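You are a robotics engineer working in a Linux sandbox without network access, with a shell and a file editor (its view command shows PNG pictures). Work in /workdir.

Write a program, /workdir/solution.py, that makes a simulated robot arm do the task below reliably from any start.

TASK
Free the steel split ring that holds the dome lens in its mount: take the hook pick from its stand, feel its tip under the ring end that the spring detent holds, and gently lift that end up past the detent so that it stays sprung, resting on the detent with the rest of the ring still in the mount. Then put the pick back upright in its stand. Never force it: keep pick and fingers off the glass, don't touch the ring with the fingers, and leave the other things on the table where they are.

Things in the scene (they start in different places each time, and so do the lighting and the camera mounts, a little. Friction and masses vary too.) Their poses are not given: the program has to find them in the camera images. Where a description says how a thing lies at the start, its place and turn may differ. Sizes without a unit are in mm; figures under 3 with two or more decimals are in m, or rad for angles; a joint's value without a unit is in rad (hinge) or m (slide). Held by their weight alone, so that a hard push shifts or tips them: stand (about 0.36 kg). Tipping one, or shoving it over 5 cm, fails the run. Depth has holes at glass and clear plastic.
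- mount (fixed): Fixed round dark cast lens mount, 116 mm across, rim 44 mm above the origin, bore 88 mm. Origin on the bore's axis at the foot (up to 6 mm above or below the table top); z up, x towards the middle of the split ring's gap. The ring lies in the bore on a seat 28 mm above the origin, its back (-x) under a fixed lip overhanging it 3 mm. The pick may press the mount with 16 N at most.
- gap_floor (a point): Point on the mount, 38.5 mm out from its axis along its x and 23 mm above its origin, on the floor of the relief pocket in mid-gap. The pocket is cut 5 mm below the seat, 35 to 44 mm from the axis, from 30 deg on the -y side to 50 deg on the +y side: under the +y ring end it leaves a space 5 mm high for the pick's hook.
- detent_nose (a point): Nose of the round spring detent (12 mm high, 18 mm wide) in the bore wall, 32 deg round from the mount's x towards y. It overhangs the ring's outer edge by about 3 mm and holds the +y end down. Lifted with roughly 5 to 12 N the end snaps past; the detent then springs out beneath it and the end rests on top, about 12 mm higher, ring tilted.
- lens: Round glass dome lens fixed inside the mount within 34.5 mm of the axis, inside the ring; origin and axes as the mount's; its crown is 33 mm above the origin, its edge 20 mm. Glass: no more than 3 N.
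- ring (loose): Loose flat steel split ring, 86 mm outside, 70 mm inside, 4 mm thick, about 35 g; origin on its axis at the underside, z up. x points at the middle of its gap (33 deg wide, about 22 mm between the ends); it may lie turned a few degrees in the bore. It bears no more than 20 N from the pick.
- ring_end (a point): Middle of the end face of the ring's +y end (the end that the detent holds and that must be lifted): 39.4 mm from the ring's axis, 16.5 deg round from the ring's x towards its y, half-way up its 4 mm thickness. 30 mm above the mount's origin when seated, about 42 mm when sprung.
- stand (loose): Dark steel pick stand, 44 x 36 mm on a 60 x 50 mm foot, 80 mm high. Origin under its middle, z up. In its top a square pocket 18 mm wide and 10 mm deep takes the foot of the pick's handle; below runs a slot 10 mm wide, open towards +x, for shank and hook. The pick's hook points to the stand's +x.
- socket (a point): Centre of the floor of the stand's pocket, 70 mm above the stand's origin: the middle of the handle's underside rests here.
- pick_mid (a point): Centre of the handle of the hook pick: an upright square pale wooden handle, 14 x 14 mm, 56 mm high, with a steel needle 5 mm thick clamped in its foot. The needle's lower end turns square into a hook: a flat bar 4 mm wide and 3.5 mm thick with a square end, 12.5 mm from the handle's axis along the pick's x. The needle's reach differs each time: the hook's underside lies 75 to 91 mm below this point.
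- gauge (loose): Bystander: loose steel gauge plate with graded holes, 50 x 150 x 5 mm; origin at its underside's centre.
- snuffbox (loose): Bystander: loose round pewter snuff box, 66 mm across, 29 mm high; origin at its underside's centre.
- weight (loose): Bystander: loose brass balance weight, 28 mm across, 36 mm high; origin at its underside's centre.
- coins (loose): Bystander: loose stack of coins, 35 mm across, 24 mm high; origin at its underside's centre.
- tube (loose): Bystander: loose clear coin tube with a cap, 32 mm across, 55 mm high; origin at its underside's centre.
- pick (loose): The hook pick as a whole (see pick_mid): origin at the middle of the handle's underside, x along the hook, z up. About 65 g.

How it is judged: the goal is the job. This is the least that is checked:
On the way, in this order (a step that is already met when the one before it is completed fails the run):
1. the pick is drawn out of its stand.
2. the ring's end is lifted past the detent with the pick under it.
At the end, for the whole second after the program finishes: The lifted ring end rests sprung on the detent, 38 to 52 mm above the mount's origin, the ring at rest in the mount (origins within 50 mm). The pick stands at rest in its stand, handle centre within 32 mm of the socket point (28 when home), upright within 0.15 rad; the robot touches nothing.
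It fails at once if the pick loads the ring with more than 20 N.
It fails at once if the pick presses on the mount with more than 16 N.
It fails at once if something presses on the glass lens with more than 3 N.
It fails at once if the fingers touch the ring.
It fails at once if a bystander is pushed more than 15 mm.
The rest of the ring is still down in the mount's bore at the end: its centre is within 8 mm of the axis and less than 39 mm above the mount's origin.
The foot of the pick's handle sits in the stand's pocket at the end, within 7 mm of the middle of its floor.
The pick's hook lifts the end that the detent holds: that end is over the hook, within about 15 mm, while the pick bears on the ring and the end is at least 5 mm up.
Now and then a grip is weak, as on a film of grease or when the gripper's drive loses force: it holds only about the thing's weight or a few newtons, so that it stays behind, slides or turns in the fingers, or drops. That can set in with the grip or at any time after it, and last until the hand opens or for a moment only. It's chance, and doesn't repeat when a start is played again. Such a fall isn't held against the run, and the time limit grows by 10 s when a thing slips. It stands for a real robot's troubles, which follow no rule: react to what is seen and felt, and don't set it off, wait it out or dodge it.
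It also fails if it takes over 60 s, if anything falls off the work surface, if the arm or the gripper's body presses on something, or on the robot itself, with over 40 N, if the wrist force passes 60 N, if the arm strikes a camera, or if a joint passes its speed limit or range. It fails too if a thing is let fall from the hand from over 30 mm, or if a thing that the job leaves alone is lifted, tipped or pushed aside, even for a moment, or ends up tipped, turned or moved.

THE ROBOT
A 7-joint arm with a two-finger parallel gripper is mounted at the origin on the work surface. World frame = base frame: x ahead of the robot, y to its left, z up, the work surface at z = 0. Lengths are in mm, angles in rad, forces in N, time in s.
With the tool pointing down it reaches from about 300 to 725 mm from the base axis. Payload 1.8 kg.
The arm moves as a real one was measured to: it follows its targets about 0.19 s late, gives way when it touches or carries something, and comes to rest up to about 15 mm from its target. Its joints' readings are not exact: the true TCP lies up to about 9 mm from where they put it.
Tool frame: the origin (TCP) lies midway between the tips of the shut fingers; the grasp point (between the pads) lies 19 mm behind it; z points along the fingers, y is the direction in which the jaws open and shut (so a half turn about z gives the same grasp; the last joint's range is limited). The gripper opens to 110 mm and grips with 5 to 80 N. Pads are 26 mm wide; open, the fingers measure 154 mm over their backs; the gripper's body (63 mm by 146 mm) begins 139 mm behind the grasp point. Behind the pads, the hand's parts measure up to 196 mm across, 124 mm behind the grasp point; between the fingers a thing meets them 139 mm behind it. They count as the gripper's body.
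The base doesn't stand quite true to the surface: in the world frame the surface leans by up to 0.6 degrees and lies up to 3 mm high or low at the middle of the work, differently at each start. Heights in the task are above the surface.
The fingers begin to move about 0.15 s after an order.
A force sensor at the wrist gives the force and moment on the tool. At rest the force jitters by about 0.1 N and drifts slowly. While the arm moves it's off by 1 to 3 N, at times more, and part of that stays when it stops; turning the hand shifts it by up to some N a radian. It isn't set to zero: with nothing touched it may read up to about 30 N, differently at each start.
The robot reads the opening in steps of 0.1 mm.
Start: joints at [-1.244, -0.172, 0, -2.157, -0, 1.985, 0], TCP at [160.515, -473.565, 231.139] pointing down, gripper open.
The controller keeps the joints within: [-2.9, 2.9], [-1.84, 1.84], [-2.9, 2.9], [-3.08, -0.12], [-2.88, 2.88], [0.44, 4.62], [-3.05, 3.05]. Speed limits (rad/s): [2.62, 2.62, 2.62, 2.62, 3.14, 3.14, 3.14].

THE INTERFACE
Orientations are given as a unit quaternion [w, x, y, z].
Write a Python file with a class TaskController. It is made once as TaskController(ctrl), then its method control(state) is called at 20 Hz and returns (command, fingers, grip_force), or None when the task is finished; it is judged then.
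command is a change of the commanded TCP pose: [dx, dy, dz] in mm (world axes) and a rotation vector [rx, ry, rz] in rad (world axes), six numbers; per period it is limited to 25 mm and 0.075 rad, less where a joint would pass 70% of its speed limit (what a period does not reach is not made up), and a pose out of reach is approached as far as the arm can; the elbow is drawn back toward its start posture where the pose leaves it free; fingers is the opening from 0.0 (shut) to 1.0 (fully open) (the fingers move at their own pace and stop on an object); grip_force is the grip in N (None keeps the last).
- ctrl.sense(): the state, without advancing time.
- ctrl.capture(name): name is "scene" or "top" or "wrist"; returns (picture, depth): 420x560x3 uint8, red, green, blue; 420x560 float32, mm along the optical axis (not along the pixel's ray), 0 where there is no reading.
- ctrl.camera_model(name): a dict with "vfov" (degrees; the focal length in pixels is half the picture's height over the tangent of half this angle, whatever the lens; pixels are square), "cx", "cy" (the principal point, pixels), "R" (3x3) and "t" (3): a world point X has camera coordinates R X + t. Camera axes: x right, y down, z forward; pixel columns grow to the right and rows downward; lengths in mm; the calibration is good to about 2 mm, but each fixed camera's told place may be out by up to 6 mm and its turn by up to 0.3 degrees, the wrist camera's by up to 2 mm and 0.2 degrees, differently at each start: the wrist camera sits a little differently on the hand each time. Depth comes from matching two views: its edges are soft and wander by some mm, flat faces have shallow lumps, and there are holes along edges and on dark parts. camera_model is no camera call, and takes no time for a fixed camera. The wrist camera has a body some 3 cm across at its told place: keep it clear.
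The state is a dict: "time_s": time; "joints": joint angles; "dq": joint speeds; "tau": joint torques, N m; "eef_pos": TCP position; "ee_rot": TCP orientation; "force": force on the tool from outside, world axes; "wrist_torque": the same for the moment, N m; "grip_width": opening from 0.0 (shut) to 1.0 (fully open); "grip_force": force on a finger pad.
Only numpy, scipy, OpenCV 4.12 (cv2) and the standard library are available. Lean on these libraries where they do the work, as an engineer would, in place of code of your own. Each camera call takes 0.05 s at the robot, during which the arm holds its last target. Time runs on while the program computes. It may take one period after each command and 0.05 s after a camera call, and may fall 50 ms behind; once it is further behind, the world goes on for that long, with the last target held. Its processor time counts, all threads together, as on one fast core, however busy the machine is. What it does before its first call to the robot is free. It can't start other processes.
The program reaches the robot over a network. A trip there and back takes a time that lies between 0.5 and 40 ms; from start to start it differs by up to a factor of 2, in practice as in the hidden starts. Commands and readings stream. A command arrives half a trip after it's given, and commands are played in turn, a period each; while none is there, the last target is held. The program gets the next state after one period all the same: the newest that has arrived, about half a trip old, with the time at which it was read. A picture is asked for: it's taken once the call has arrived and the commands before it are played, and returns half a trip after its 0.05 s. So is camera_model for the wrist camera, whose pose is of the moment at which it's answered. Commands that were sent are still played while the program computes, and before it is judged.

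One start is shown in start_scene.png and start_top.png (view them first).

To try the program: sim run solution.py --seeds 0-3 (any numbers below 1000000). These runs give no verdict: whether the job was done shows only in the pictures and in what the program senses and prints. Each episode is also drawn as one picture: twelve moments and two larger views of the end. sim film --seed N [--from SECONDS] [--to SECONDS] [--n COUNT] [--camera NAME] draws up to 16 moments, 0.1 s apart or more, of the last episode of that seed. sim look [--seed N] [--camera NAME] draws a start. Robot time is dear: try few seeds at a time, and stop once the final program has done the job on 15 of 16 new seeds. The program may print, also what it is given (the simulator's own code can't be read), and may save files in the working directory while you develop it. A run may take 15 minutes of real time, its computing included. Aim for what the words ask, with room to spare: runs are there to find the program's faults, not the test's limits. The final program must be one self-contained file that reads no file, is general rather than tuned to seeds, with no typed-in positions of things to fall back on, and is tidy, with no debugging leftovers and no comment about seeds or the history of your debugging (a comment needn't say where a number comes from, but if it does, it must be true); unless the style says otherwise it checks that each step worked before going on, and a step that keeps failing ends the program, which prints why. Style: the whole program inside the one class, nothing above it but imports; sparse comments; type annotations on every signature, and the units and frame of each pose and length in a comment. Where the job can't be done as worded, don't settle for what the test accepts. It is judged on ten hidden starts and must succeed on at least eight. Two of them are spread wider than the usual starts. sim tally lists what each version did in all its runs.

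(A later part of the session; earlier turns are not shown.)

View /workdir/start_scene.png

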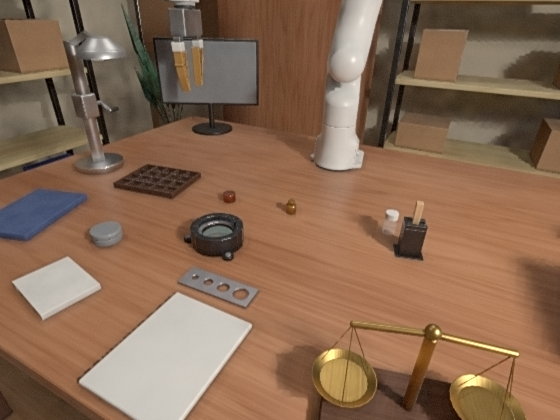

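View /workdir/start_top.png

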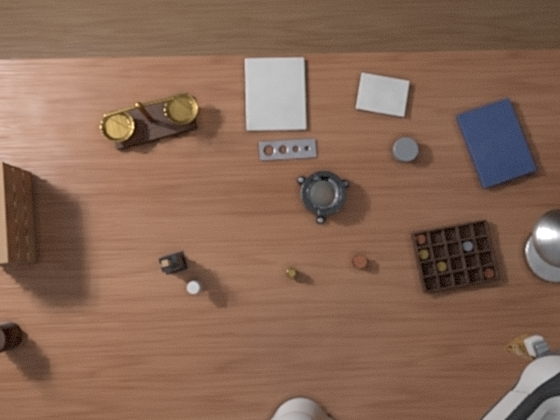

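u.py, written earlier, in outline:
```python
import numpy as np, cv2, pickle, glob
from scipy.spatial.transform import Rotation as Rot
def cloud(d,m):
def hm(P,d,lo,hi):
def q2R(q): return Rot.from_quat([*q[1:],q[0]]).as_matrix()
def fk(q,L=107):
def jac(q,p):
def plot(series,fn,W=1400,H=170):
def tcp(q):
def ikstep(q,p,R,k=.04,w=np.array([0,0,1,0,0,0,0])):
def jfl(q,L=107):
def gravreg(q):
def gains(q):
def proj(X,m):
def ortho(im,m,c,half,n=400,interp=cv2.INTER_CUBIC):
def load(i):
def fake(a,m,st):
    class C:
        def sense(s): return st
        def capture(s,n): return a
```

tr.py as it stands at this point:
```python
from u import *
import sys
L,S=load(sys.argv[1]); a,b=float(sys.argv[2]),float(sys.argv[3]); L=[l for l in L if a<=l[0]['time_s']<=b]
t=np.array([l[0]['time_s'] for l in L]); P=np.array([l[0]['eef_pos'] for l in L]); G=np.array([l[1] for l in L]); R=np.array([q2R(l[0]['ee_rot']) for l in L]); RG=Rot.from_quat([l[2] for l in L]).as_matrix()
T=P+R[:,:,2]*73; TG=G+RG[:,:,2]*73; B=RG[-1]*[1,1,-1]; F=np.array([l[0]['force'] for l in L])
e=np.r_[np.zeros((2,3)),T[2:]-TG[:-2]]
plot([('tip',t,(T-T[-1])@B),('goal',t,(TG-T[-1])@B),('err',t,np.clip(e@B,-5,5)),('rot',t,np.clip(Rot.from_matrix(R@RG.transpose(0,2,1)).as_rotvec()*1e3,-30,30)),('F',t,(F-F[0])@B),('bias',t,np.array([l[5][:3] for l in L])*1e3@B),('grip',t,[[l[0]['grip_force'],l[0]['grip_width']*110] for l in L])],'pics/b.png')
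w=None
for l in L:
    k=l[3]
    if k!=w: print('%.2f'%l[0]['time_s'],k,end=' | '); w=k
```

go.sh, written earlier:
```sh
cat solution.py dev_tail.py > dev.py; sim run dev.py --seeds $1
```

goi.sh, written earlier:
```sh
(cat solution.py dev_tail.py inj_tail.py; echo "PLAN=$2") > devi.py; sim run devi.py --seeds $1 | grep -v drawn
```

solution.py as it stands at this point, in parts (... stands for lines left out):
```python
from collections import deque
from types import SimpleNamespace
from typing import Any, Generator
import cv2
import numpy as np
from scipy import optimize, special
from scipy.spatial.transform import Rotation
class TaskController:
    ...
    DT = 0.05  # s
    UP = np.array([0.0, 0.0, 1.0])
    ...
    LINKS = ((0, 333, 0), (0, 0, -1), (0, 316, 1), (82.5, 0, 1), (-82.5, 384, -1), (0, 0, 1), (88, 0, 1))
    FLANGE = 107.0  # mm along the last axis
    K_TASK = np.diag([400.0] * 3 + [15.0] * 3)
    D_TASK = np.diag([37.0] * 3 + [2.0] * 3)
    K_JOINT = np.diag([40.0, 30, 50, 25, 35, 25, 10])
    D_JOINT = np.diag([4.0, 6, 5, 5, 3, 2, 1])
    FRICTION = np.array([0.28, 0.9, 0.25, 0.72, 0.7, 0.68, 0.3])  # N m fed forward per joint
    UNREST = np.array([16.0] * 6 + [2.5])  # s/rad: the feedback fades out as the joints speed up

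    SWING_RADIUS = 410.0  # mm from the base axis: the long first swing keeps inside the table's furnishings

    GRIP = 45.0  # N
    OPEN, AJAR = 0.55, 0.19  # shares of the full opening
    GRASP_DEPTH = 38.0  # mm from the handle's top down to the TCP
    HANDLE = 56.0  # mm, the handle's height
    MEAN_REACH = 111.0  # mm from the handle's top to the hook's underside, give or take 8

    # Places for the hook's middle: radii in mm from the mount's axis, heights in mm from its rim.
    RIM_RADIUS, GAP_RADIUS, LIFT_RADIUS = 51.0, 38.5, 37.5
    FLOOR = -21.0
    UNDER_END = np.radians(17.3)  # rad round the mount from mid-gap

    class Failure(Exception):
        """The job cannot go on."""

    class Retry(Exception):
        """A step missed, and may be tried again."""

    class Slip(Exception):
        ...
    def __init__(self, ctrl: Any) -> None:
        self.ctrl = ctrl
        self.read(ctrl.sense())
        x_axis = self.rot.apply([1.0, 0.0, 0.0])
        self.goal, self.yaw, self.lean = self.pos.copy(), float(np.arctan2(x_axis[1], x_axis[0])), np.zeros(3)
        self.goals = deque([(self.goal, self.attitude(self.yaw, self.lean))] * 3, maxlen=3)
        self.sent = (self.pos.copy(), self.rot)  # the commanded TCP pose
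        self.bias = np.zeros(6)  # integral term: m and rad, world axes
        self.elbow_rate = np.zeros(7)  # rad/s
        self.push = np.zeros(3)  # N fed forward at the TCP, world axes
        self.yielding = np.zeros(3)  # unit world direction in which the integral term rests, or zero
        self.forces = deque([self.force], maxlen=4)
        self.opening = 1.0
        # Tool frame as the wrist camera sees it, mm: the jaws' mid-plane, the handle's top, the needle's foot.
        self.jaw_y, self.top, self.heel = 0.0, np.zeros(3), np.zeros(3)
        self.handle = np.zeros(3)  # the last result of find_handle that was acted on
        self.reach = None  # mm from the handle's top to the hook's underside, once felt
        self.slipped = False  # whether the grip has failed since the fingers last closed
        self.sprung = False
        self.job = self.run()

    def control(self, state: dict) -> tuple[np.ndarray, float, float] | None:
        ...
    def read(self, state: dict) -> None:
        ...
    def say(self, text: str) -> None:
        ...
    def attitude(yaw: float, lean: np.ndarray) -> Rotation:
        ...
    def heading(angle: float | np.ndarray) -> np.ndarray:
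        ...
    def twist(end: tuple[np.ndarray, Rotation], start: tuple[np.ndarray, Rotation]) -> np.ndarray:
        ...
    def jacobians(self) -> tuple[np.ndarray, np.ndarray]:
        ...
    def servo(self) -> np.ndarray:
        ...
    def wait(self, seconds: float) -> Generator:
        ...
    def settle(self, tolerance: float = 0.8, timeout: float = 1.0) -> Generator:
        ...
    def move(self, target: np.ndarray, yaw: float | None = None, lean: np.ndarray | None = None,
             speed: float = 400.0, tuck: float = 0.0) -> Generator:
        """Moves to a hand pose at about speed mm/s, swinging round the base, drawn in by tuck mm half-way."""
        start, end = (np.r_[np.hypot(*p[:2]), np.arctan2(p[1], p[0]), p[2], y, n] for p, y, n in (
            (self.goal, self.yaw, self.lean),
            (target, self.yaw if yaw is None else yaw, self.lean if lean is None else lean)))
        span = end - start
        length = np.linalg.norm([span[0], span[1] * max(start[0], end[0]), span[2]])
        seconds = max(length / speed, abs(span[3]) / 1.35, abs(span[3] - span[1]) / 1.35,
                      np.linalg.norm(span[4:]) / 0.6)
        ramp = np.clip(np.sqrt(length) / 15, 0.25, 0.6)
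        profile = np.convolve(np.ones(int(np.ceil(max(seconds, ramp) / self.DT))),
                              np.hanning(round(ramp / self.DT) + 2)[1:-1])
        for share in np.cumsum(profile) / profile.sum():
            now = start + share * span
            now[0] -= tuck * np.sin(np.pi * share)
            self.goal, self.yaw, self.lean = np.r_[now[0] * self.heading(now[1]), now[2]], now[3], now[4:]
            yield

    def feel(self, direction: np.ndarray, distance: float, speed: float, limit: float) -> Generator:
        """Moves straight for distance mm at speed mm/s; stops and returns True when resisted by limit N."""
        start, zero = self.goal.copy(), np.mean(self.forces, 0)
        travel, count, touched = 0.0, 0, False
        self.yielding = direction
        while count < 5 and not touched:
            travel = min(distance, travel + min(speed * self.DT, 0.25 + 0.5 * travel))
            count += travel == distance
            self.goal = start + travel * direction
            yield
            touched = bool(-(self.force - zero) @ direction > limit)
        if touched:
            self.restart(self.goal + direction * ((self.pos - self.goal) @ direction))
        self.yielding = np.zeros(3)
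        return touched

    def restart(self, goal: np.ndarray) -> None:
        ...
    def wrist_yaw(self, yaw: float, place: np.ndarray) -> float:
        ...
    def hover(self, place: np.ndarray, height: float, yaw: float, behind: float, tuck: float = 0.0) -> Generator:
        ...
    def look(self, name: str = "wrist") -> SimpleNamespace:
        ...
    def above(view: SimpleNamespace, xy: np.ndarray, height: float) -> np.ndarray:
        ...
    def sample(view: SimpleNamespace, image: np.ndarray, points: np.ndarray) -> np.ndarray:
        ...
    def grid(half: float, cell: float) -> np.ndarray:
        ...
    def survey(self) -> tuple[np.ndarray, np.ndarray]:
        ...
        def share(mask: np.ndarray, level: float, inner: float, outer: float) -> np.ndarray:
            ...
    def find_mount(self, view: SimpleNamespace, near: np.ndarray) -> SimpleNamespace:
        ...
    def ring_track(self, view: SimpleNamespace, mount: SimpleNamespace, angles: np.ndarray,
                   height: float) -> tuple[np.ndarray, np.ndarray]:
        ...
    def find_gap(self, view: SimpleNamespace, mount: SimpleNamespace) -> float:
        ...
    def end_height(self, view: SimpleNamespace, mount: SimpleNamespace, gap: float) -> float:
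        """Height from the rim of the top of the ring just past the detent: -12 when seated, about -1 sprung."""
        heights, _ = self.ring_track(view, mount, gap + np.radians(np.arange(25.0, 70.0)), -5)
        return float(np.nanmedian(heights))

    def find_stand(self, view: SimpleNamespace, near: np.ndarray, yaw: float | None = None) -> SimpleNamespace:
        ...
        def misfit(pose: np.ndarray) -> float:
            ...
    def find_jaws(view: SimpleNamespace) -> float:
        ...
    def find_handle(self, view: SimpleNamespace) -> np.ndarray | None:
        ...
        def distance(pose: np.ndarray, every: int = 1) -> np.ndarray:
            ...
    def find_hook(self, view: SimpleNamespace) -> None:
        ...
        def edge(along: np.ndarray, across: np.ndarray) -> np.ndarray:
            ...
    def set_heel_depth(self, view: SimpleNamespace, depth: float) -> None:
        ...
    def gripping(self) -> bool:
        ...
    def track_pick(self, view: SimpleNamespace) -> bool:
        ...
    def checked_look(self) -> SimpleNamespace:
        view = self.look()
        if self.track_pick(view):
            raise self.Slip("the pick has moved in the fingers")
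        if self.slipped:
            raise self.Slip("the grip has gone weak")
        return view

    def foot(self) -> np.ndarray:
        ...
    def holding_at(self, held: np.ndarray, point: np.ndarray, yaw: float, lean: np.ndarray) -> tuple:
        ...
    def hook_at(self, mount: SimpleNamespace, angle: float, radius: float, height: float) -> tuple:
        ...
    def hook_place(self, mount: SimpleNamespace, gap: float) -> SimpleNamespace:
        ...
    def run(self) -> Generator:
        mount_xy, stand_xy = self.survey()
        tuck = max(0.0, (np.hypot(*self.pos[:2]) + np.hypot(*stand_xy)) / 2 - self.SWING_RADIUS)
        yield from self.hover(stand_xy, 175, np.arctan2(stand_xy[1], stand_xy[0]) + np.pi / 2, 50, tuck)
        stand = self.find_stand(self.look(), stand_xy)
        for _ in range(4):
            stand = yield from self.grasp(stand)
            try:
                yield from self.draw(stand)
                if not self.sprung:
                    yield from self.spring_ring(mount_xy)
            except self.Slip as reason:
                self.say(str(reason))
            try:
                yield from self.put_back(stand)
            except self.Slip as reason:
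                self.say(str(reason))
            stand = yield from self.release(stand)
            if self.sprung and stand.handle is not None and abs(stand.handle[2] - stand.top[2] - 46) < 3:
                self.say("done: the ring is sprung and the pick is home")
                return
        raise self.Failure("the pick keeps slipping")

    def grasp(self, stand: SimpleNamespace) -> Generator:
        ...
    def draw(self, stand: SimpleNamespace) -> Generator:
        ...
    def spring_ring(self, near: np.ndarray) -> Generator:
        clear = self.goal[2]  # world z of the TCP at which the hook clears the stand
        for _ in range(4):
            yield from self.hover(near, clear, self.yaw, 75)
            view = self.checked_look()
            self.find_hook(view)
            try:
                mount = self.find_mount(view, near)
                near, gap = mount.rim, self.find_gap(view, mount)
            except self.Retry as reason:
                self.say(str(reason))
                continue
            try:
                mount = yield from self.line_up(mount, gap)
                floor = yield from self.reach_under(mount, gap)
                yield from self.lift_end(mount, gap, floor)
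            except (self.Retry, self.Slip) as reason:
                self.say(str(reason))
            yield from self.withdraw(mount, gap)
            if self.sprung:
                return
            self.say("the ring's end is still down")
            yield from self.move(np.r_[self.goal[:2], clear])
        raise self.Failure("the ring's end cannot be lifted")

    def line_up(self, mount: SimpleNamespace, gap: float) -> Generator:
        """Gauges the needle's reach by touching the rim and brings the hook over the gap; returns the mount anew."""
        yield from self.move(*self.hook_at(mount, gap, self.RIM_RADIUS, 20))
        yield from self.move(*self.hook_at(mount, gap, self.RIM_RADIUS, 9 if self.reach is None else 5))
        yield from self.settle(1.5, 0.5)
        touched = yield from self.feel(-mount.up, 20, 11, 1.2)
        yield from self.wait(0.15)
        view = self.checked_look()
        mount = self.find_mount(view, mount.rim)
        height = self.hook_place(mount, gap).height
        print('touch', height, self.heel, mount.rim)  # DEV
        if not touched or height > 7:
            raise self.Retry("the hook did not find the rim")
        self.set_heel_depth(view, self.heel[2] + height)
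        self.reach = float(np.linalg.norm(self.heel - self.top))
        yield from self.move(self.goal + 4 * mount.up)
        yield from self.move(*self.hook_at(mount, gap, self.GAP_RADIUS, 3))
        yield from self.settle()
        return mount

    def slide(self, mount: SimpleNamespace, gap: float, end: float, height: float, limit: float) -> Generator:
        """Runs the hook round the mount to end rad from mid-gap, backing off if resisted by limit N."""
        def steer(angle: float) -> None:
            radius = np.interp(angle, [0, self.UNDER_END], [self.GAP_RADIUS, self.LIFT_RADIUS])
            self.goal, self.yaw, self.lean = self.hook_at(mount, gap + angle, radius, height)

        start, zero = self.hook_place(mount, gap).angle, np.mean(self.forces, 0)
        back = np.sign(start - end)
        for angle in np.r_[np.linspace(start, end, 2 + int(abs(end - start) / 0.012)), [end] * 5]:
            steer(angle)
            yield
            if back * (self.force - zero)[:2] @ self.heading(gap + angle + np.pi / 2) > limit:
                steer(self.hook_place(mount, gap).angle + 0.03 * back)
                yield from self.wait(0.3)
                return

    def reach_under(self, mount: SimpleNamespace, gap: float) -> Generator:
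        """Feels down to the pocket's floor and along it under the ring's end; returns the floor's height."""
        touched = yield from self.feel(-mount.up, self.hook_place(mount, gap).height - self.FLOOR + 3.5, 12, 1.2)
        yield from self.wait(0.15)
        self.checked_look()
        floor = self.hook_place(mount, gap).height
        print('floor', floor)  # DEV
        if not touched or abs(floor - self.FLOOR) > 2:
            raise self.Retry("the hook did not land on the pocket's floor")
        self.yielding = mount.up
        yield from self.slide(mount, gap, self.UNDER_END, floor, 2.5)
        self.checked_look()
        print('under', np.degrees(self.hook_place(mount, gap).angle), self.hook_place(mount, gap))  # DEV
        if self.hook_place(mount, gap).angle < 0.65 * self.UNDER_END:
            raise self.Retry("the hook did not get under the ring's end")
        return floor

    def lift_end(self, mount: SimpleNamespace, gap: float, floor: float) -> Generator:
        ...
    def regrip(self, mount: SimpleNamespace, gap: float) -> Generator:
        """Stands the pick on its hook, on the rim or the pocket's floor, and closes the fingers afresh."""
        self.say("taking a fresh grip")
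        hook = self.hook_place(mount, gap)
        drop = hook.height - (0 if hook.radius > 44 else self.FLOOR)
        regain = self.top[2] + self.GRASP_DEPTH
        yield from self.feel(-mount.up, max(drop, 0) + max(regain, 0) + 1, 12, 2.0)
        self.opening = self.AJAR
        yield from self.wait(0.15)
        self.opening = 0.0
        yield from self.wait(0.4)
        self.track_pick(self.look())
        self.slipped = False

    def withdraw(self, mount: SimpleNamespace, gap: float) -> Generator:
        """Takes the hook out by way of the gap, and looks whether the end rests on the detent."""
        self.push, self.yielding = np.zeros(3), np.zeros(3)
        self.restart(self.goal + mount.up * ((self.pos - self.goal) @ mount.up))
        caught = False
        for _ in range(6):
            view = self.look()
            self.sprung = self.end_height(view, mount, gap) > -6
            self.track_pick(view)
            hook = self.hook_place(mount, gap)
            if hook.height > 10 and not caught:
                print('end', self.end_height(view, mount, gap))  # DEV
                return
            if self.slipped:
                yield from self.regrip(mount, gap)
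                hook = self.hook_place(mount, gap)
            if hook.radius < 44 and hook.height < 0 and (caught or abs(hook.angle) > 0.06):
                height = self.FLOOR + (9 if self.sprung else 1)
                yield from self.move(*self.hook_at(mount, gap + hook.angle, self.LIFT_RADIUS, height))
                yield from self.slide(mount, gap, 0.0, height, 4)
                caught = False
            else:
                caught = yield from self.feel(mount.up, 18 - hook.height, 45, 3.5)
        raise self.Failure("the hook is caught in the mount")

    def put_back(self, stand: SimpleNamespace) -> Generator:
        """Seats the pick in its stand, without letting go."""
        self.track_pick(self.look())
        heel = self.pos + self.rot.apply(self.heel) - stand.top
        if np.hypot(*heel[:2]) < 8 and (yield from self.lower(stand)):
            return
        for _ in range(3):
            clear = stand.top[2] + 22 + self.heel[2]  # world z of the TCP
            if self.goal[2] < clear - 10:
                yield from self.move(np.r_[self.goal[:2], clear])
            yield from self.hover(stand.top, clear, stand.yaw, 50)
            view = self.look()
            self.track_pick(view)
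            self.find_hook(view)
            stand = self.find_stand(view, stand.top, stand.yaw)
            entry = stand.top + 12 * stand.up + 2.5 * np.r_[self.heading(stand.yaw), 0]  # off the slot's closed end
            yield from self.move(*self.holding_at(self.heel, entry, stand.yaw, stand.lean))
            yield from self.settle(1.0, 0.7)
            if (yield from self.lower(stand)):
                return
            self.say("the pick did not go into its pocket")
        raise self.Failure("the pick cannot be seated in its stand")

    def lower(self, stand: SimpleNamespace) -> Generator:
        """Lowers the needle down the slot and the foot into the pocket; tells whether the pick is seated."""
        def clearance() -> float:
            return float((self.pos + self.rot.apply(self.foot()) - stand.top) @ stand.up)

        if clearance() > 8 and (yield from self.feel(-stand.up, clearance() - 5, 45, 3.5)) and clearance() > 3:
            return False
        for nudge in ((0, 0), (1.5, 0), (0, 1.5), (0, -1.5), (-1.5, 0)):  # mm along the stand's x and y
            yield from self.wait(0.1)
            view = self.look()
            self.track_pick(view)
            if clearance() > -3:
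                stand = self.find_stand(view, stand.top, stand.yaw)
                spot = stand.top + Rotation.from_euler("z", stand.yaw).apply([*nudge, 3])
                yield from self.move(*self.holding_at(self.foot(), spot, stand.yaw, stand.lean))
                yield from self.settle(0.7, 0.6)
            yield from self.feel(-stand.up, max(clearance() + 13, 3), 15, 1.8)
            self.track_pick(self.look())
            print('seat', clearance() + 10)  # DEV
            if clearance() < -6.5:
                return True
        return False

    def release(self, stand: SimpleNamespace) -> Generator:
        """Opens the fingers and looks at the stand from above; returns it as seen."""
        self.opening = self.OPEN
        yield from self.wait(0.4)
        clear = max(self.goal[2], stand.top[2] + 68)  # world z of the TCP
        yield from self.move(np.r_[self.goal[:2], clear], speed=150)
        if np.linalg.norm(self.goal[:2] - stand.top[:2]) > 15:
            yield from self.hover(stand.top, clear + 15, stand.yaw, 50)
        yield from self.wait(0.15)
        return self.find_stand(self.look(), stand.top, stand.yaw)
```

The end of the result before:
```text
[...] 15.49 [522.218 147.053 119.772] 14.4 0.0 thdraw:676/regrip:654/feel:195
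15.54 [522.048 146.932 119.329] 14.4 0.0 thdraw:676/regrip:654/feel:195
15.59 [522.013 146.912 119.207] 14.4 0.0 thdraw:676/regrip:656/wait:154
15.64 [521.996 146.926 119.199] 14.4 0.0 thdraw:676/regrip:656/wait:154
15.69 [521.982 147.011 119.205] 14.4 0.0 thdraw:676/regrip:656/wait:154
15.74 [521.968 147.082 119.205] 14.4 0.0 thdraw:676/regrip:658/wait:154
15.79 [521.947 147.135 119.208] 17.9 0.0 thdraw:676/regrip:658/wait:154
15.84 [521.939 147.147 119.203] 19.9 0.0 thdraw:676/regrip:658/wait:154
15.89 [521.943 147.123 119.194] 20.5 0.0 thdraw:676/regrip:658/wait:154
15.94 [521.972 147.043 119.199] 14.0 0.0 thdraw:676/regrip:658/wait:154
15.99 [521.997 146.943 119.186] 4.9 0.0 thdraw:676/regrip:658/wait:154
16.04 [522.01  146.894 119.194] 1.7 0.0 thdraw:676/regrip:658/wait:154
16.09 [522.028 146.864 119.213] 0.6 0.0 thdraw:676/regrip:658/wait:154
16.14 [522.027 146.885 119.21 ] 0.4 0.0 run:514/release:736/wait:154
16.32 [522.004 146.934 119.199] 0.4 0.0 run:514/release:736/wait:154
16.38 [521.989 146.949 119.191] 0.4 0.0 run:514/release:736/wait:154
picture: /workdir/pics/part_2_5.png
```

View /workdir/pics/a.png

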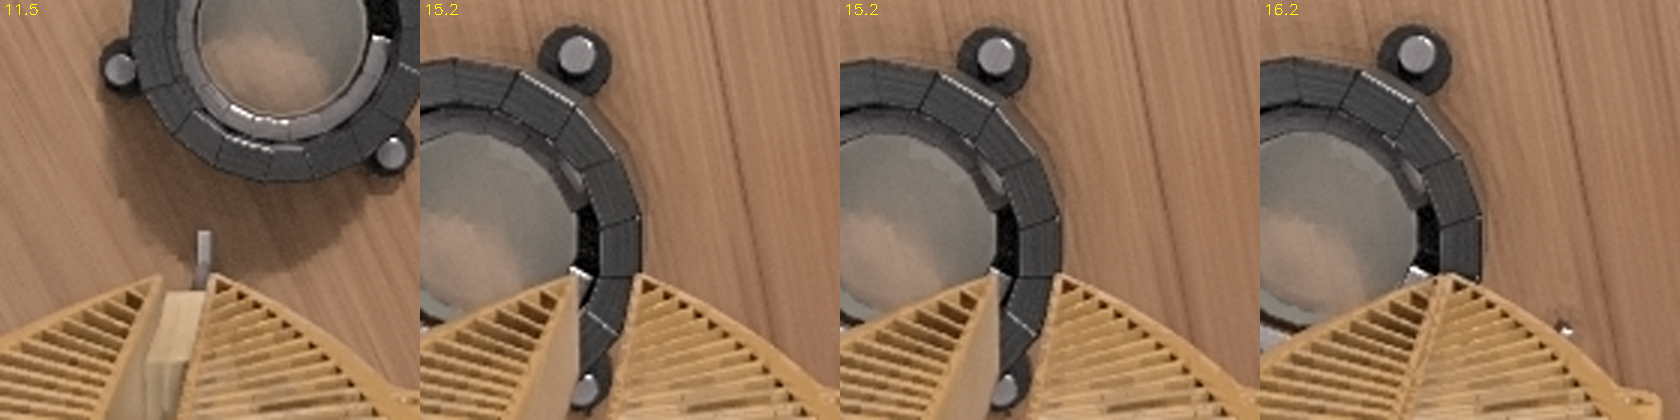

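```bash
cd /workdir; sed -i 's/r\[0\],0.131,/r[0],0.1268,/' inj_tail.py; sh goi.sh 5 "[('line_up',48),('lift_end',3)]"
```

```text
seed 5: ran (36.07 s, 0.23 s of it while the program computed)
  peaks (forces smoothed over 0.04 s; joint_speed as a share of its limit): {'wrist_N': 2.89, 'joint_speed': 0.49}
  printed:
    gap 347.3488819747323 349.0 9.119366455017659 0.9124481017712137
    INJECT ('line_up', 48) 14.0333
      moved 14.8 [-1.24  3.39  0.  ] 0
    14.8 s: the pick has moved in the fingers
    14.8 s: taking a fresh grip
      moved 16.0 [-7.27 -3.34  4.08] 45
    end -11.72903060913086
    17.0 s: the ring's end is still down
    gap 345.4662677564721 349.0 8.846134961887186 0.6826064203113663
    touch -0.8126293903146797 [ 0.19 -0.43 76.26] [474.44 165.12  48.46]
    floor -20.83534277061364
    under 17.836390571482724 namespace(angle=np.float64(0.31130374214404655), radius=np.float64(37.840510919276184), height=np.float64(-20.532027996002824))
    INJECT ('lift_end', 3) 27.5333
    top 1.0610039651181515 16.984094509534714
      moved 29.2 [-1.1 16.7  0. ] 0
    29.2 s: taking a fresh grip
    31.6 s: the pick has left the fingers
    31.6 s: the pick has left the fingers
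    34.8 s: stopped: the pick does not stand in its stand, and cannot be taken from where it lies
    id 26
1 run
```

```bash
cd /workdir; python3 - <<'E'
s=open('/workdir/solution.py').read()
def rep(x,y):
    global s
    assert x in s,x; s=s.replace(x,y)
rep('''        for _ in range(6):
            view = self.look()
            self.sprung = self.end_height(view, mount, gap) > -6
            self.track_pick(view)
            hook = self.hook_place(mount, gap)
            if hook.height > 10 and not caught:
''','''        for step in range(10):
            view = self.look()
            self.sprung = self.end_height(view, mount, gap) > -6
            left_behind = self.track_pick(view) and step > 0 and not caught
            hook = self.hook_place(mount, gap)
            if hook.height > 10:
''')
rep('''            if self.slipped:
                yield from self.regrip''','''            if left_behind:
                yield from self.regrip''')
rep('''                caught = yield from self.feel(mount.up, 18 - hook.height, 45, 3.5)
''','''                rise = 7 if self.slipped and not proven else 18 - hook.height
                caught, proven = (yield from self.feel(mount.up, rise, 45, 3.5)), True
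''')
rep("        caught = False\n        for step","        caught = proven = False  # proven: a doubtful grip has had its short trial lift\n        for step")
rep('''            self.say("the ring's end is still down")
            yield from self.move(np.r_[self.goal[:2], clear])
''','''            self.say("the ring's end is still down")
            if self.slipped:
                raise self.Slip("going back to the stand for a better grip")
            yield from self.move(np.r_[self.goal[:2], clear])
''')
rep('''"""Stands the pick on its hook, on the rim or the pocket's floor, and closes the fingers afresh."""''','''"""For a grip too weak to carry the pick: stands it on the rim or the pocket's floor and grips afresh."""''')
open('/workdir/solution.py','w').write(s)
E
sed -i 's/r\[0\],0.1268,/r[0],0.1248,/' inj_tail.py; sh goi.sh 6 "[('lift_end',1)]";  sh goi.sh 8 "[('reach_under',20)]"
```

```text
seed 6: ran (38.18 s, 0.25 s of it while the program computed)
  peaks (forces smoothed over 0.04 s; joint_speed as a share of its limit): {'wrist_N': 3.25, 'joint_speed': 0.36}
  printed:
    gap 350.1245205227524 349.5 6.545884642008142 0.905450419209292
    touch -2.5009102361211855 [-0.04 -1.03 80.92] [ 568.98 -145.59   50.87]
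    floor -20.84339081757675
    under 17.82735227872798 namespace(angle=np.float64(0.31114599417671707), radius=np.float64(37.72520162549958), height=np.float64(-20.571575393865476))
    INJECT ('lift_end', 1) 21.0167
    top 3.824281913913122 16.159135252753504
    end 0.07988739013671875
    seat -0.20700435985156673
    36.9 s: done: the ring is sprung and the pick is home
    id 59
1 run
seed 8: ran (67.77 s, 0.38 s of it while the program computed)
  peaks (forces smoothed over 0.04 s; joint_speed as a share of its limit): {'wrist_N': 2.84, 'joint_speed': 0.38}
  printed:
      moved 8.3 [-0.69 20.93  0.  ] 2
    8.3 s: the pick has moved in the fingers
      moved 9.1 [ 0.08 -3.27  0.  ] 2
    seat 0.38663365560069174
    gap 16.13581556285895 14.5 8.74274695961628 0.8717334962405177
    touch -0.15234702956013269 [-0.38 -1.91 78.25] [543.83 -67.37  46.22]
    INJECT ('reach_under', 20) 22.7583
    24.3 s: the grip has gone weak
    end -11.265108108520508
    26.1 s: the ring's end is still down
    26.1 s: going back to the stand for a better grip
    seat -0.05480730776902831
    gap 14.699445094136333 12.5 6.272310584111828 0.9189644429221083
    touch -0.13104069886594324 [ 0.74 -1.69 78.38] [543.83 -67.22  46.29]
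    floor -21.017491884254348
    under 18.11596507181408 namespace(angle=np.float64(0.31618323767944667), radius=np.float64(37.330522513797455), height=np.float64(-20.68181577127745))
    top 3.3518337394387987 16.307505589318723
    end -0.3452415466308594
    seat 0.21908441203208184
    66.5 s: done: the ring is sprung and the pick is home
    id 2
1 run
```

```bash
cd /workdir; python3 - <<'E'
s=open('/workdir/solution.py').read()
def rep(x,y):
    global s
    assert x in s,x; s=s.replace(x,y)
a=s.index("        for _ in range(4):\n            stand = yield from self.grasp"); b=s.index("    def draw(")
s=s[:a]+'''        held = False
        for _ in range(4):
            if not held:
                stand = yield from self.grasp(stand)
            try:
                yield from self.draw(stand)
                if not self.sprung:
                    yield from self.spring_ring(mount_xy)
            except self.Slip as reason:
                self.say(str(reason))
            try:
                seat = yield from self.put_back(stand)
                held = not self.sprung and (yield from self.close_on(seat.top + self.STANDS_OUT * seat.up, seat))
            except self.Slip as reason:
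                self.say(str(reason))
                held = False
            if not held:
                stand = yield from self.release(stand)
                home = stand.handle is not None and abs(stand.handle[2] - stand.top[2] - self.STANDS_OUT) < 3
                if self.sprung and home:
                    self.say("done: the ring is sprung and the pick is home")
                    return
        raise self.Failure("the pick keeps slipping")

    def grasp(self, stand: SimpleNamespace) -> Generator:
        """Takes the pick by its handle; returns the stand as last seen."""
        for _ in range(3):
            if stand.handle is None:
                raise self.Failure("the pick is not in its stand, and cannot be taken from where it lies")
            self.opening = self.OPEN
            yield from self.move(stand.handle + 15 * stand.up, self.wrist_yaw(stand.yaw, stand.top), stand.lean)
            yield from self.settle(2.0, 0.5)
            view = self.look()
            stand, self.jaw_y = self.find_stand(view, stand.top, stand.yaw), self.find_jaws(view)
            if stand.handle is not None and (yield from self.close_on(stand.handle, stand)):
                return stand
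            self.say("the fingers missed the handle")
            stand = yield from self.release(stand)
        raise self.Failure("the handle cannot be grasped")

    def close_on(self, handle_top: np.ndarray, stand: SimpleNamespace) -> Generator:
        """Grips the handle of the pick as it stands in the stand; tells whether it is then seen in the fingers."""
        if self.opening < self.OPEN:
            self.opening = self.OPEN
            yield from self.wait(0.25)
        yaw = self.wrist_yaw(stand.yaw, stand.top)
        target = handle_top - self.attitude(yaw, stand.lean).apply([0, self.jaw_y, -self.GRASP_DEPTH])
        yield from self.move(target, yaw, stand.lean, 120)
        yield from self.settle(1.0, 0.7)
        self.opening, self.slipped = 0.0, False
        yield from self.wait(0.5)
        handle = self.find_handle(self.look()) if self.gripping() else None
        if handle is None:
            return False
        self.handle, self.top = handle, np.array([handle[0], self.jaw_y, handle[1]])
        self.heel = self.top + Rotation.from_euler("y", handle[2]).apply([0, 0, self.reach or self.MEAN_REACH])
        return True

'''+s[b:]
rep("    MEAN_REACH =","    STANDS_OUT = 46.0  # mm of handle above the stand's top when the pick is home\n    MEAN_REACH =")
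a=s.index("    def line_up("); b=s.index("    def slide(")
s=s[:a]+'''    def line_up(self, mount: SimpleNamespace, gap: float) -> Generator:
        """Brings the hook over the gap, first gauging the needle's reach on the rim; returns the mount anew."""
        yield from self.move(*self.hook_at(mount, gap, self.RIM_RADIUS, 15))
        if self.reach is None:
            yield from self.settle(2.5, 0.4)
            yield from self.move(*self.hook_at(mount, gap, self.RIM_RADIUS, 8))
            touched = yield from self.feel(-mount.up, 19, 12, 1.2)
            yield from self.wait(0.15)
            view = self.checked_look()
            mount = self.find_mount(view, mount.rim)
            height = self.hook_place(mount, gap).height
            print('touch', height, self.heel, mount.rim)  # DEV
            if not touched or height > 7:
                raise self.Retry("the hook did not find the rim")
            self.set_heel_depth(view, self.heel[2] + height)
            self.reach = float(np.linalg.norm(self.heel - self.top))
            yield from self.move(self.goal + 4 * mount.up)
        else:
            yield from self.settle(1.5, 0.5)
            mount = self.find_mount(self.checked_look(), mount.rim)
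        yield from self.move(*self.hook_at(mount, gap, self.GAP_RADIUS, 3))
        yield from self.settle()
        return mount

'''+s[b:]
rep("self.FLOOR + 3.5, 12, 1.2)","self.FLOOR + 3.5, 14, 1.2)")
rep("abs(end - start) / 0.012","abs(end - start) / 0.015")
a=s.index("    def put_back("); b=s.index("    def release(")
s=s[:a]+'''    def put_back(self, stand: SimpleNamespace) -> Generator:
        """Seats the pick in its stand without letting go; returns the stand as seen from close by."""
        def entry() -> tuple:
            spot = stand.top + 15 * stand.up + 2.5 * np.r_[self.heading(stand.yaw), 0]  # off the slot's closed end
            return self.holding_at(self.heel, spot, stand.yaw, stand.lean)

        self.track_pick(self.look())
        heel = self.pos + self.rot.apply(self.heel) - stand.top
        in_slot = np.hypot(*heel[:2]) < 8 and heel[2] < -5
        for _ in range(3):
            if not in_slot:
                target, yaw, lean = entry()
                clear = target[2] + 8  # world z of the TCP
                if self.goal[2] < clear - 10:
                    yield from self.move(np.r_[self.goal[:2], clear])
                yield from self.move(np.r_[target[:2], clear], yaw, lean)
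                yield from self.settle(2.5, 0.5)
                view = self.look()
                self.track_pick(view)
                self.find_hook(view)
                stand = self.find_stand(view, stand.top, stand.yaw)
                yield from self.move(*entry())
                yield from self.settle(1.0, 0.6)
            seat = yield from self.lower(stand)
            if seat is not None:
                return seat
            self.say("the pick did not go into its pocket")
            in_slot = False
        raise self.Failure("the pick cannot be seated in its stand")

    def lower(self, stand: SimpleNamespace) -> Generator:
        """Lowers the needle down the slot and the foot into the pocket; returns the stand anew, or None if blocked."""
        def clearance() -> float:
            return float((self.pos + self.rot.apply(self.foot()) - stand.top) @ stand.up)

        if clearance() > 8 and (yield from self.feel(-stand.up, clearance() - 5, 55, 3.5)) and clearance() > 3:
            return None
        for nudge in ((0, 0), (1.5, 0), (0, 1.5), (0, -1.5), (-1.5, 0)):  # mm along the stand's x and y
            yield from self.wait(0.1)
            view = self.look()
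            self.track_pick(view)
            stand = self.find_stand(view, stand.top, stand.yaw)
            if clearance() > -3:
                spot = stand.top + Rotation.from_euler("z", stand.yaw).apply([*nudge, 3])
                yield from self.move(*self.holding_at(self.foot(), spot, stand.yaw, stand.lean))
                yield from self.settle(0.7, 0.6)
            yield from self.feel(-stand.up, max(clearance() + 13, 3), 16, 1.8)
            self.track_pick(self.look())
            print('seat', clearance() + 10)  # DEV
            if clearance() < -6.5:
                return stand
        return None

'''+s[b:]
open('/workdir/solution.py','w').write(s)
E
sh goi.sh 11 "[('reach_under',50)]"; sed -i 's/r\[0\],0.1248,/r[0],0.1259,/' inj_tail.py;  sh goi.sh 13 "[('lift_end',1)]"
```

```text
seed 11: stopped at 60.00 s: out of time (60.0 s, 0.5 s of it while the program computed)
  peaks (forces smoothed over 0.04 s; joint_speed as a share of its limit): {'wrist_N': 2.87, 'joint_speed': 0.41}
  printed:
    gap 333.98446004032917 332.5 4.853940204257371 0.8846756980984561
    touch -2.275315077881292 [-0.37 -0.68 79.49] [ 520.17 -127.8    46.64]
    floor -20.80818838024131
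    INJECT ('reach_under', 50) 19.5417
    20.6 s: the grip has gone weak
    end -11.340686798095703
    24.3 s: the ring's end is still down
    24.3 s: going back to the stand for a better grip
    seat -0.23706557411621532
    gap 334.8071381857125 334.0 5.7133696179575795 0.9084749775344064
    floor 2.3808223087886264
    41.2 s: the hook did not land on the pocket's floor
    end -11.2437744140625
    42.0 s: the ring's end is still down
    gap 331.14678450989373 332.5 5.188146141189514 0.8046349893952681
    floor -20.75928320438617
    under 19.379939645665722 namespace(angle=np.float64(0.33824375565465004), radius=np.float64(37.96187361817624), height=np.float64(-20.337502255254307))
    top 3.5350788239981363 16.38381972280078
    end -1.6966094970703125
1 run
seed 13: ran (34.93 s, 0.31 s of it while the program computed)
  peaks (forces smoothed over 0.04 s; joint_speed as a share of its limit): {'wrist_N': 3.01, 'joint_speed': 0.36}
  printed:
    gap 26.593780851271234 28.0 4.441236284114815 0.8960792611092082
    touch 2.1263426732095727 [ 2.38 -0.04 69.73] [ 623.72 -182.72   49.36]
    floor -21.026387491985027
    under 18.809162429798693 namespace(angle=np.float64(0.32828181394240397), radius=np.float64(38.26223244723711), height=np.float64(-20.775932140379624))
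    INJECT ('lift_end', 1) 19.175
    top 2.0427795312473496 16.806283342773845
      moved 21.1 [0.35 6.12 0.  ] 1
    end -3.514068603515625
    seat -0.36122753754322545
    33.6 s: done: the ring is sprung and the pick is home
    id 27
1 run
```

```bash
cd /workdir; python3 - <<'E'
from u import *
import re
L,S=load(87); w=None
for l in L:
    k=re.sub(r':\d+','',l[3]).split('/'); k='/'.join(k[-2:])
    if k!=w: print('%.1f'%l[0]['time_s'],k,end=' | '); w=k
print()
for l in L:
    if 40<l[0]['time_s']<41.3: print('%.2f'%l[0]['time_s'],l[0]['eef_pos'],l[1],l[0]['force'],l[3][-25:])
for i in (53,130,59,31,2,58,37,45,72,87,27):
    L,S=load(i); near=fake(*S[0][1:4]).survey()[0]; out=[]
    for s in S:
        c=fake(*s[1:4]); 
        if s[0]!='wrist' or np.linalg.norm(s[3]['eef_pos'][:2]-near)>90: continue
        v=c.look()
        try: m=c.find_mount(v,near)
        except: continue
        if not out or np.linalg.norm(s[3]['eef_pos'][:2]-near)>65:
            import io,contextlib
            with contextlib.redirect_stdout(io.StringIO()): g=c.find_gap(v,m)
        out.append(round(c.end_height(v,m,g),1))
    print(i,out)
E
python3 tr.py 87 36 52 >/dev/null
```

View /workdir/pics/b.png

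```text
0.0 hover/move | 3.3 hover/settle | 3.9 grasp/move | 5.2 grasp/settle | 5.5 close_on/move | 6.6 close_on/settle | 7.3 close_on/wait | 7.8 draw/move | 8.4 draw/wait | 8.6 draw/move | 9.8 draw/wait | 10.0 hover/move | 12.1 hover/settle | 12.4 line_up/move | 13.7 line_up/settle | 14.0 line_up/move | 14.5 line_up/feel | 15.5 line_up/wait | 15.6 line_up/move | 16.6 line_up/settle | 17.0 reach_under/feel | 19.0 reach_under/wait | 19.1 reach_under/slide | 20.5 withdraw/move | 21.1 withdraw/slide | 22.4 withdraw/feel | 24.2 put_back/move | 27.0 put_back/settle | 27.5 put_back/move | 28.1 put_back/settle | 28.4 lower/feel | 30.1 lower/wait | 30.2 lower/move | 30.8 lower/settle | 31.1 lower/feel | 32.2 close_on/wait | 32.5 close_on/move | 32.9 close_on/settle | 33.1 close_on/wait | 33.6 draw/move | 34.2 draw/wait | 34.4 draw/move | 35.7 draw/wait | 35.8 hover/move | 38.0 hover/settle | 38.2 line_up/move | 39.5 line_up/settle | 40.0 line_up/move | 40.6 line_up/settle | 40.8 reach_under/feel | 40.9 reach_under/wait | 41.1 withdraw/feel | 42.0 spring_ring/move | 42.9 hover/move | 44.1 hover/settle | 44.3 line_up/move | 45.6 line_up/settle | 46.0 line_up/move | 46.5 line_up/settle | 47.5 reach_under/feel | 49.5 reach_under/wait | 49.6 reach_under/slide | 51.0 spring_ring/lift_end | 52.2 lift_end/wait | 52.5 lift_end/feel | 53.1 withdraw/move | 53.7 withdraw/slide | 54.9 withdraw/feel | 56.1 put_back/move | 
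40.02 [ 560.748 -155.534  139.807] [ 560.345 -154.134  139.863] [-8.464  6.593 -6.952] :580/line_up:614/move:185
40.14 [ 560.975 -154.659  139.764] [ 559.848 -153.751  139.219] [-8.068  6.758 -7.014] :580/line_up:614/move:185
40.19 [ 561.05  -154.366  139.742] [ 558.853 -152.987  137.932] [-8.283  6.724 -7.059] :580/line_up:614/move:185
40.24 [ 561.096 -154.212  139.758] [ 557.483 -151.938  136.162] [-8.23   7.07  -7.183] :580/line_up:614/move:185
40.29 [ 560.879 -154.095  139.631] [ 555.987 -150.799  134.232] [-7.743  6.606 -6.777] :580/line_up:614/move:185
40.34 [ 560.262 -153.834  139.222] [ 554.489 -149.663  132.301] [-7.898  6.324 -6.632] :580/line_up:614/move:185
40.39 [ 559.475 -153.351  138.35 ] [ 553.114 -148.625  130.531] [-8.218  6.444 -6.712] :580/line_up:614/move:185
40.44 [ 558.464 -152.635  136.995] [ 552.113 -147.872  129.244] [-7.853  6.328 -6.807] :580/line_up:614/move:185
40.49 [ 557.207 -151.661  135.209] [ 551.613 -147.496  128.6  ] [-7.636  6.745 -7.11 ] :580/line_up:614/move:185
40.54 [ 555.739 -150.548  133.155] [ 551.487 -147.402  128.439] [-7.844  6.811 -7.205] :580/line_up:614/move:185
40.59 [ 554.218 -149.385  131.127] [ 551.487 -147.402  128.439] [-8.046  6.765 -7.063] 80/line_up:615/settle:166
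40.64 [ 552.822 -148.334  129.379] [ 551.487 -147.402  128.439] [-8.155  7.117 -7.628] 80/line_up:615/settle:166
40.69 [ 551.699 -147.519  128.208] [ 551.487 -147.402  128.439] [-8.355  6.995 -7.631] 80/line_up:615/settle:166
40.74 [ 551.401 -147.108  127.904] [ 551.487 -147.402  128.439] [-8.191  6.727 -7.67 ] 80/line_up:615/settle:166
40.79 [ 551.535 -146.939  128.143] [ 551.491 -147.409  128.189] [-8.49   6.395 -7.39 ] /reach_under:636/feel:196
40.84 [ 551.775 -146.968  128.49 ] [ 551.496 -147.418  127.815] [-7.962  6.448 -7.126] /reach_under:636/feel:196
40.89 [ 552.102 -147.182  128.838] [ 551.504 -147.433  127.252] [-7.997  6.439 -6.656] /reach_under:636/feel:196
40.94 [ 552.319 -147.431  128.908] [ 551.481 -147.391  128.896] [-8.069  6.876 -6.284] /reach_under:637/wait:155
40.99 [ 552.357 -147.615  128.574] [ 551.481 -147.391  128.896] [-8.086  6.854 -6.594] /reach_under:637/wait:155
41.04 [ 552.03  -147.642  127.996] [ 551.481 -147.391  128.896] [-7.749  6.239 -6.803] /reach_under:637/wait:155
41.09 [ 551.555 -147.525  127.581] [ 551.493 -147.412  128.061] [-8.795  6.51  -7.559] 585/withdraw:705/feel:196
41.27 [ 552.321 -146.926  129.231] [ 551.487 -147.403  128.436] [-8.     6.524 -6.867] 585/withdraw:705/feel:196
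53 [-11.6, -11.9, -11.5, -11.5, 0.8, 0.0, -0.3]
130 [-11.6, -11.7, -11.8, -11.7, -0.3, 0.2, -0.2]
59 [-11.4, -11.3, -11.6, -11.6, 0.6, 0.3, 0.1, 0.4, 0.0]
31 [-11.8, -11.6, -11.6, -11.5, -11.8, 1.3, 0.3, 0.4]
2 [-11.7, -11.6, -11.7, -11.7, -11.7, -11.6, -11.5, -11.5, -11.8, -11.7, -11.9, 0.6, 0.1, -0.2, 0.0]
58 [-11.6, -11.3, -11.4, -11.8, 0.2, 0.1, -0.0]
37 [-11.5, -11.9, -11.5, -11.4, 0.8, -0.0, -0.3]
45 [-11.4, -11.9, -11.9, -12.0, 0.7, 0.2, -0.2]
72 [-11.8, -11.6, -11.4, -11.6, 0.9, -0.2, -0.8]
87 [-11.9, -11.6, -11.6, -11.6, -11.7, -11.5, -11.2, -11.3, -11.3, -11.7, -11.7, -11.7, -11.4, -11.4, -11.7, -11.5, -11.5, -11.5, 0.6, 0.1, -1.6, -0.5]
27 [-11.6, -11.5, -11.7, -12.0, -3.5, -3.4, -3.4, -3.4, -3.4]
```

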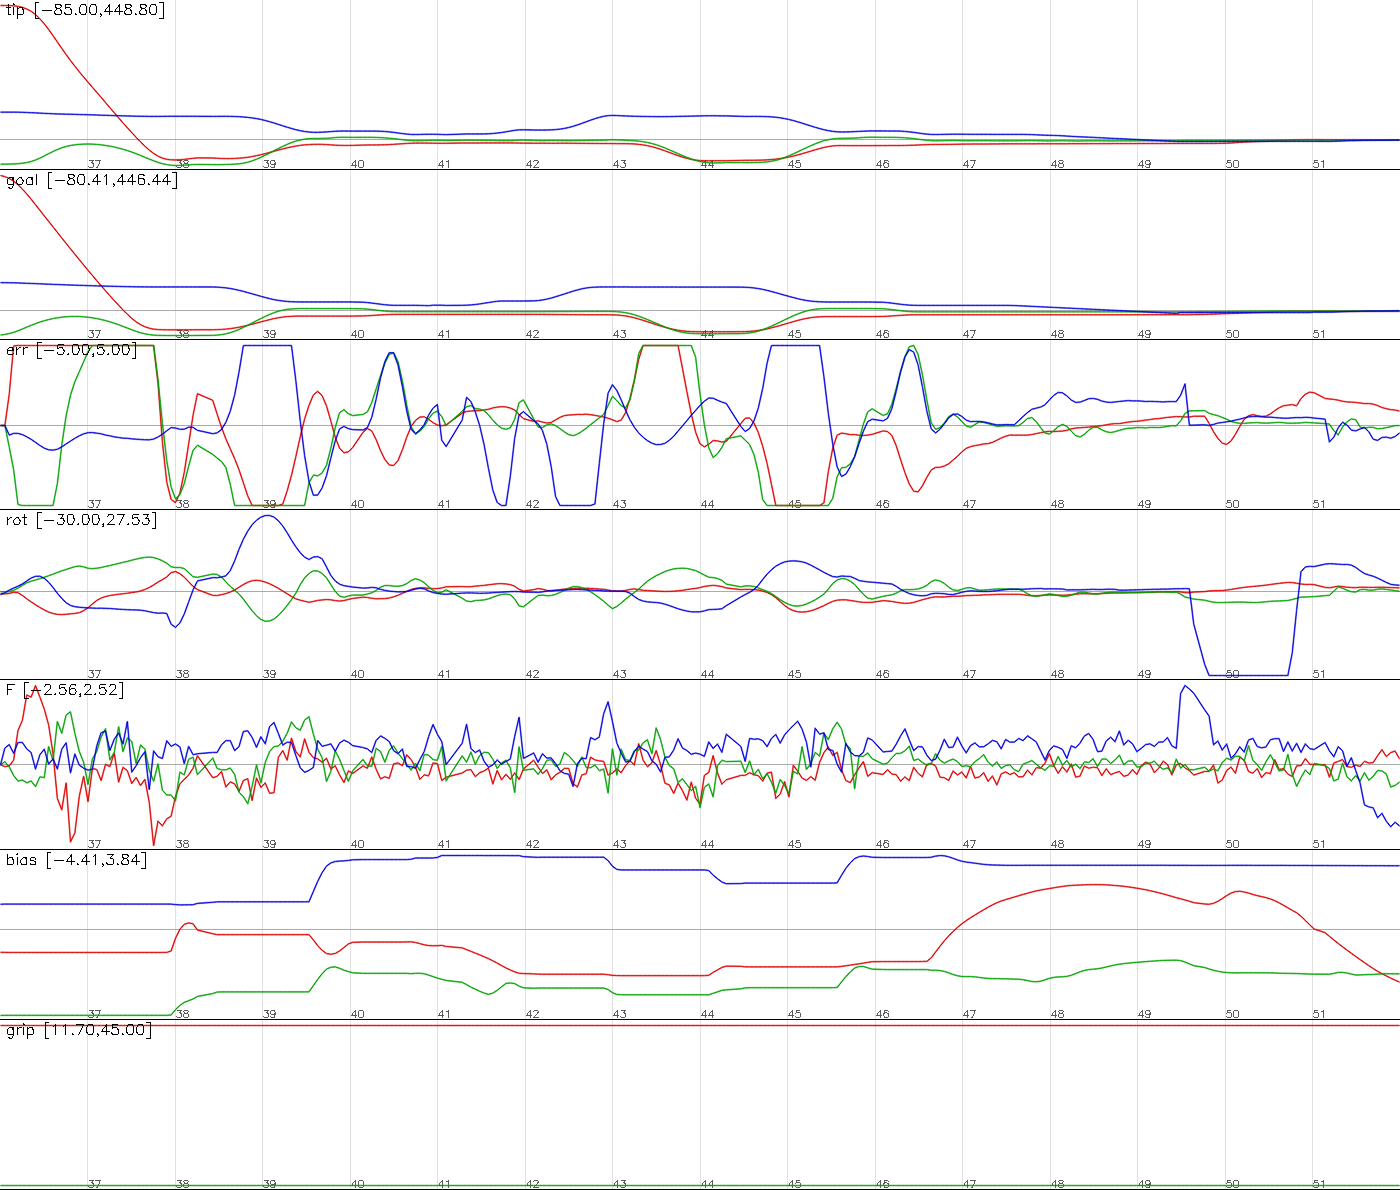

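```bash
cd /workdir; python3 - <<'E'
s=open('/workdir/solution.py').read()
def rep(x,y):
    global s
    assert x in s,x; s=s.replace(x,y)
rep("deque([self.force], maxlen=4)","deque([self.force], maxlen=9)")
rep("np.mean(self.forces, 0)","np.median(self.forces, 0)")
rep("travel, count, touched = 0.0, 0, False","travel, count, pressed, touched = 0.0, 0, 0, False")
rep('''            touched = bool(-(self.force - zero) @ direction > limit)
''','''            load = -(self.force - zero) @ direction
            pressed = pressed + 1 if load > limit else 0
            touched = pressed >= 3 or load > limit + 2  # a brief small load is only the hand's inertia
''')
rep("speed: float = 400.0","speed: float = 450.0")
rep("            self.sprung = self.end_height(view, mount, gap) > -6\n","            end = self.end_height(view, mount, gap)\n            self.sprung = end > self.SPRUNG\n")
rep("height = self.FLOOR + (9 if self.sprung else 1)","height = np.clip(end - 12, self.FLOOR + 1, self.FLOOR + 9)")
rep("    FLOOR = -21.0\n","    FLOOR = -21.0\n    SPRUNG = -2.5  # the least end_height of an end that rests fully on the detent\n")
rep("-12 when seated, about -1 sprung","-12 when seated, about 0 sprung")
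rep('''self.say("the ring's end is still down")''','''self.say("the ring's end does not rest on the detent yet")''')
open('/workdir/solution.py','w').write(s)
E
sh goi.sh 13 "[('lift_end',1)]"; sh go.sh 16-17 | grep -v drawn
```

```text
seed 13: ran (60.89 s, 0.53 s of it while the program computed)
  peaks (forces smoothed over 0.04 s; joint_speed as a share of its limit): {'wrist_N': 3.7, 'joint_speed': 0.4}
  printed:
    gap 27.613068257180526 28.5 5.482151020135411 0.8990510684340748
    touch 2.750157954702416 [ 2.58 -0.01 69.1 ] [ 623.72 -182.69   49.32]
    floor -21.052855840657873
    under 18.830422263760166 namespace(angle=np.float64(0.328652868043459), radius=np.float64(38.294771602633574), height=np.float64(-20.787573766952775))
    INJECT ('lift_end', 1) 19.2917
    top 2.2089774685895893 16.521510507200855
      moved 21.3 [0.17 6.67 0.  ] 1
    end -4.359046936035156
    24.8 s: the ring's end does not rest on the detent yet
    24.8 s: going back to the stand for a better grip
    seat -0.8206766734621631
    gap 26.25458987024347 27.0 8.213872365504209 0.8441368185267915
    floor -21.164034425868838
    under 18.453833598533983 namespace(angle=np.float64(0.3220801559095714), radius=np.float64(37.828407798018794), height=np.float64(-20.830628125081496))
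    top 0.9274816346374517 16.766247490473848
    end -0.31787109375
    seat 0.4836520165116305
    59.6 s: done: the ring is sprung and the pick is home
    id 27
1 run
seed 16: ran (33.87 s, 0.25 s of it while the program computed)
  peaks (forces smoothed over 0.04 s; joint_speed as a share of its limit): {'wrist_N': 3.11, 'joint_speed': 0.43}
  printed:
    gap 349.6362503612776 351.0 4.460312666975964 0.9111193598404056
    touch 0.6228340045783236 [ 3.3  -0.14 75.71] [534.56 118.4   46.5 ]
    floor -20.798449462384756
    under 18.921409882141436 namespace(angle=np.float64(0.33024090156276026), radius=np.float64(37.887297163550464), height=np.float64(-20.351661913832665))
    top 3.610525212218043 16.251422946391255
    end -0.488677978515625
    seat -0.04851148973374819
    32.6 s: done: the ring is sprung and the pick is home
    id 64
seed 17: ran (35.95 s, 0.26 s of it while the program computed)
  peaks (forces smoothed over 0.04 s; joint_speed as a share of its limit): {'wrist_N': 3.39, 'joint_speed': 0.31}
  printed:
    gap 348.1181055762937 349.5 5.004192714282046 0.8527226867169685
    touch 0.518423592306976 [ 3.01 -1.34 73.05] [ 605.38 -165.61   50.37]
    floor -20.870023061833855
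    under 19.032599037454464 namespace(angle=np.float64(0.33218151841548393), radius=np.float64(37.42928752204847), height=np.float64(-20.549425848257396))
    top 3.6257455773711538 16.2073330401242
    end -0.5027275085449219
    seat -0.06253914294362417
    34.6 s: done: the ring is sprung and the pick is home
    id 147
2 run
```

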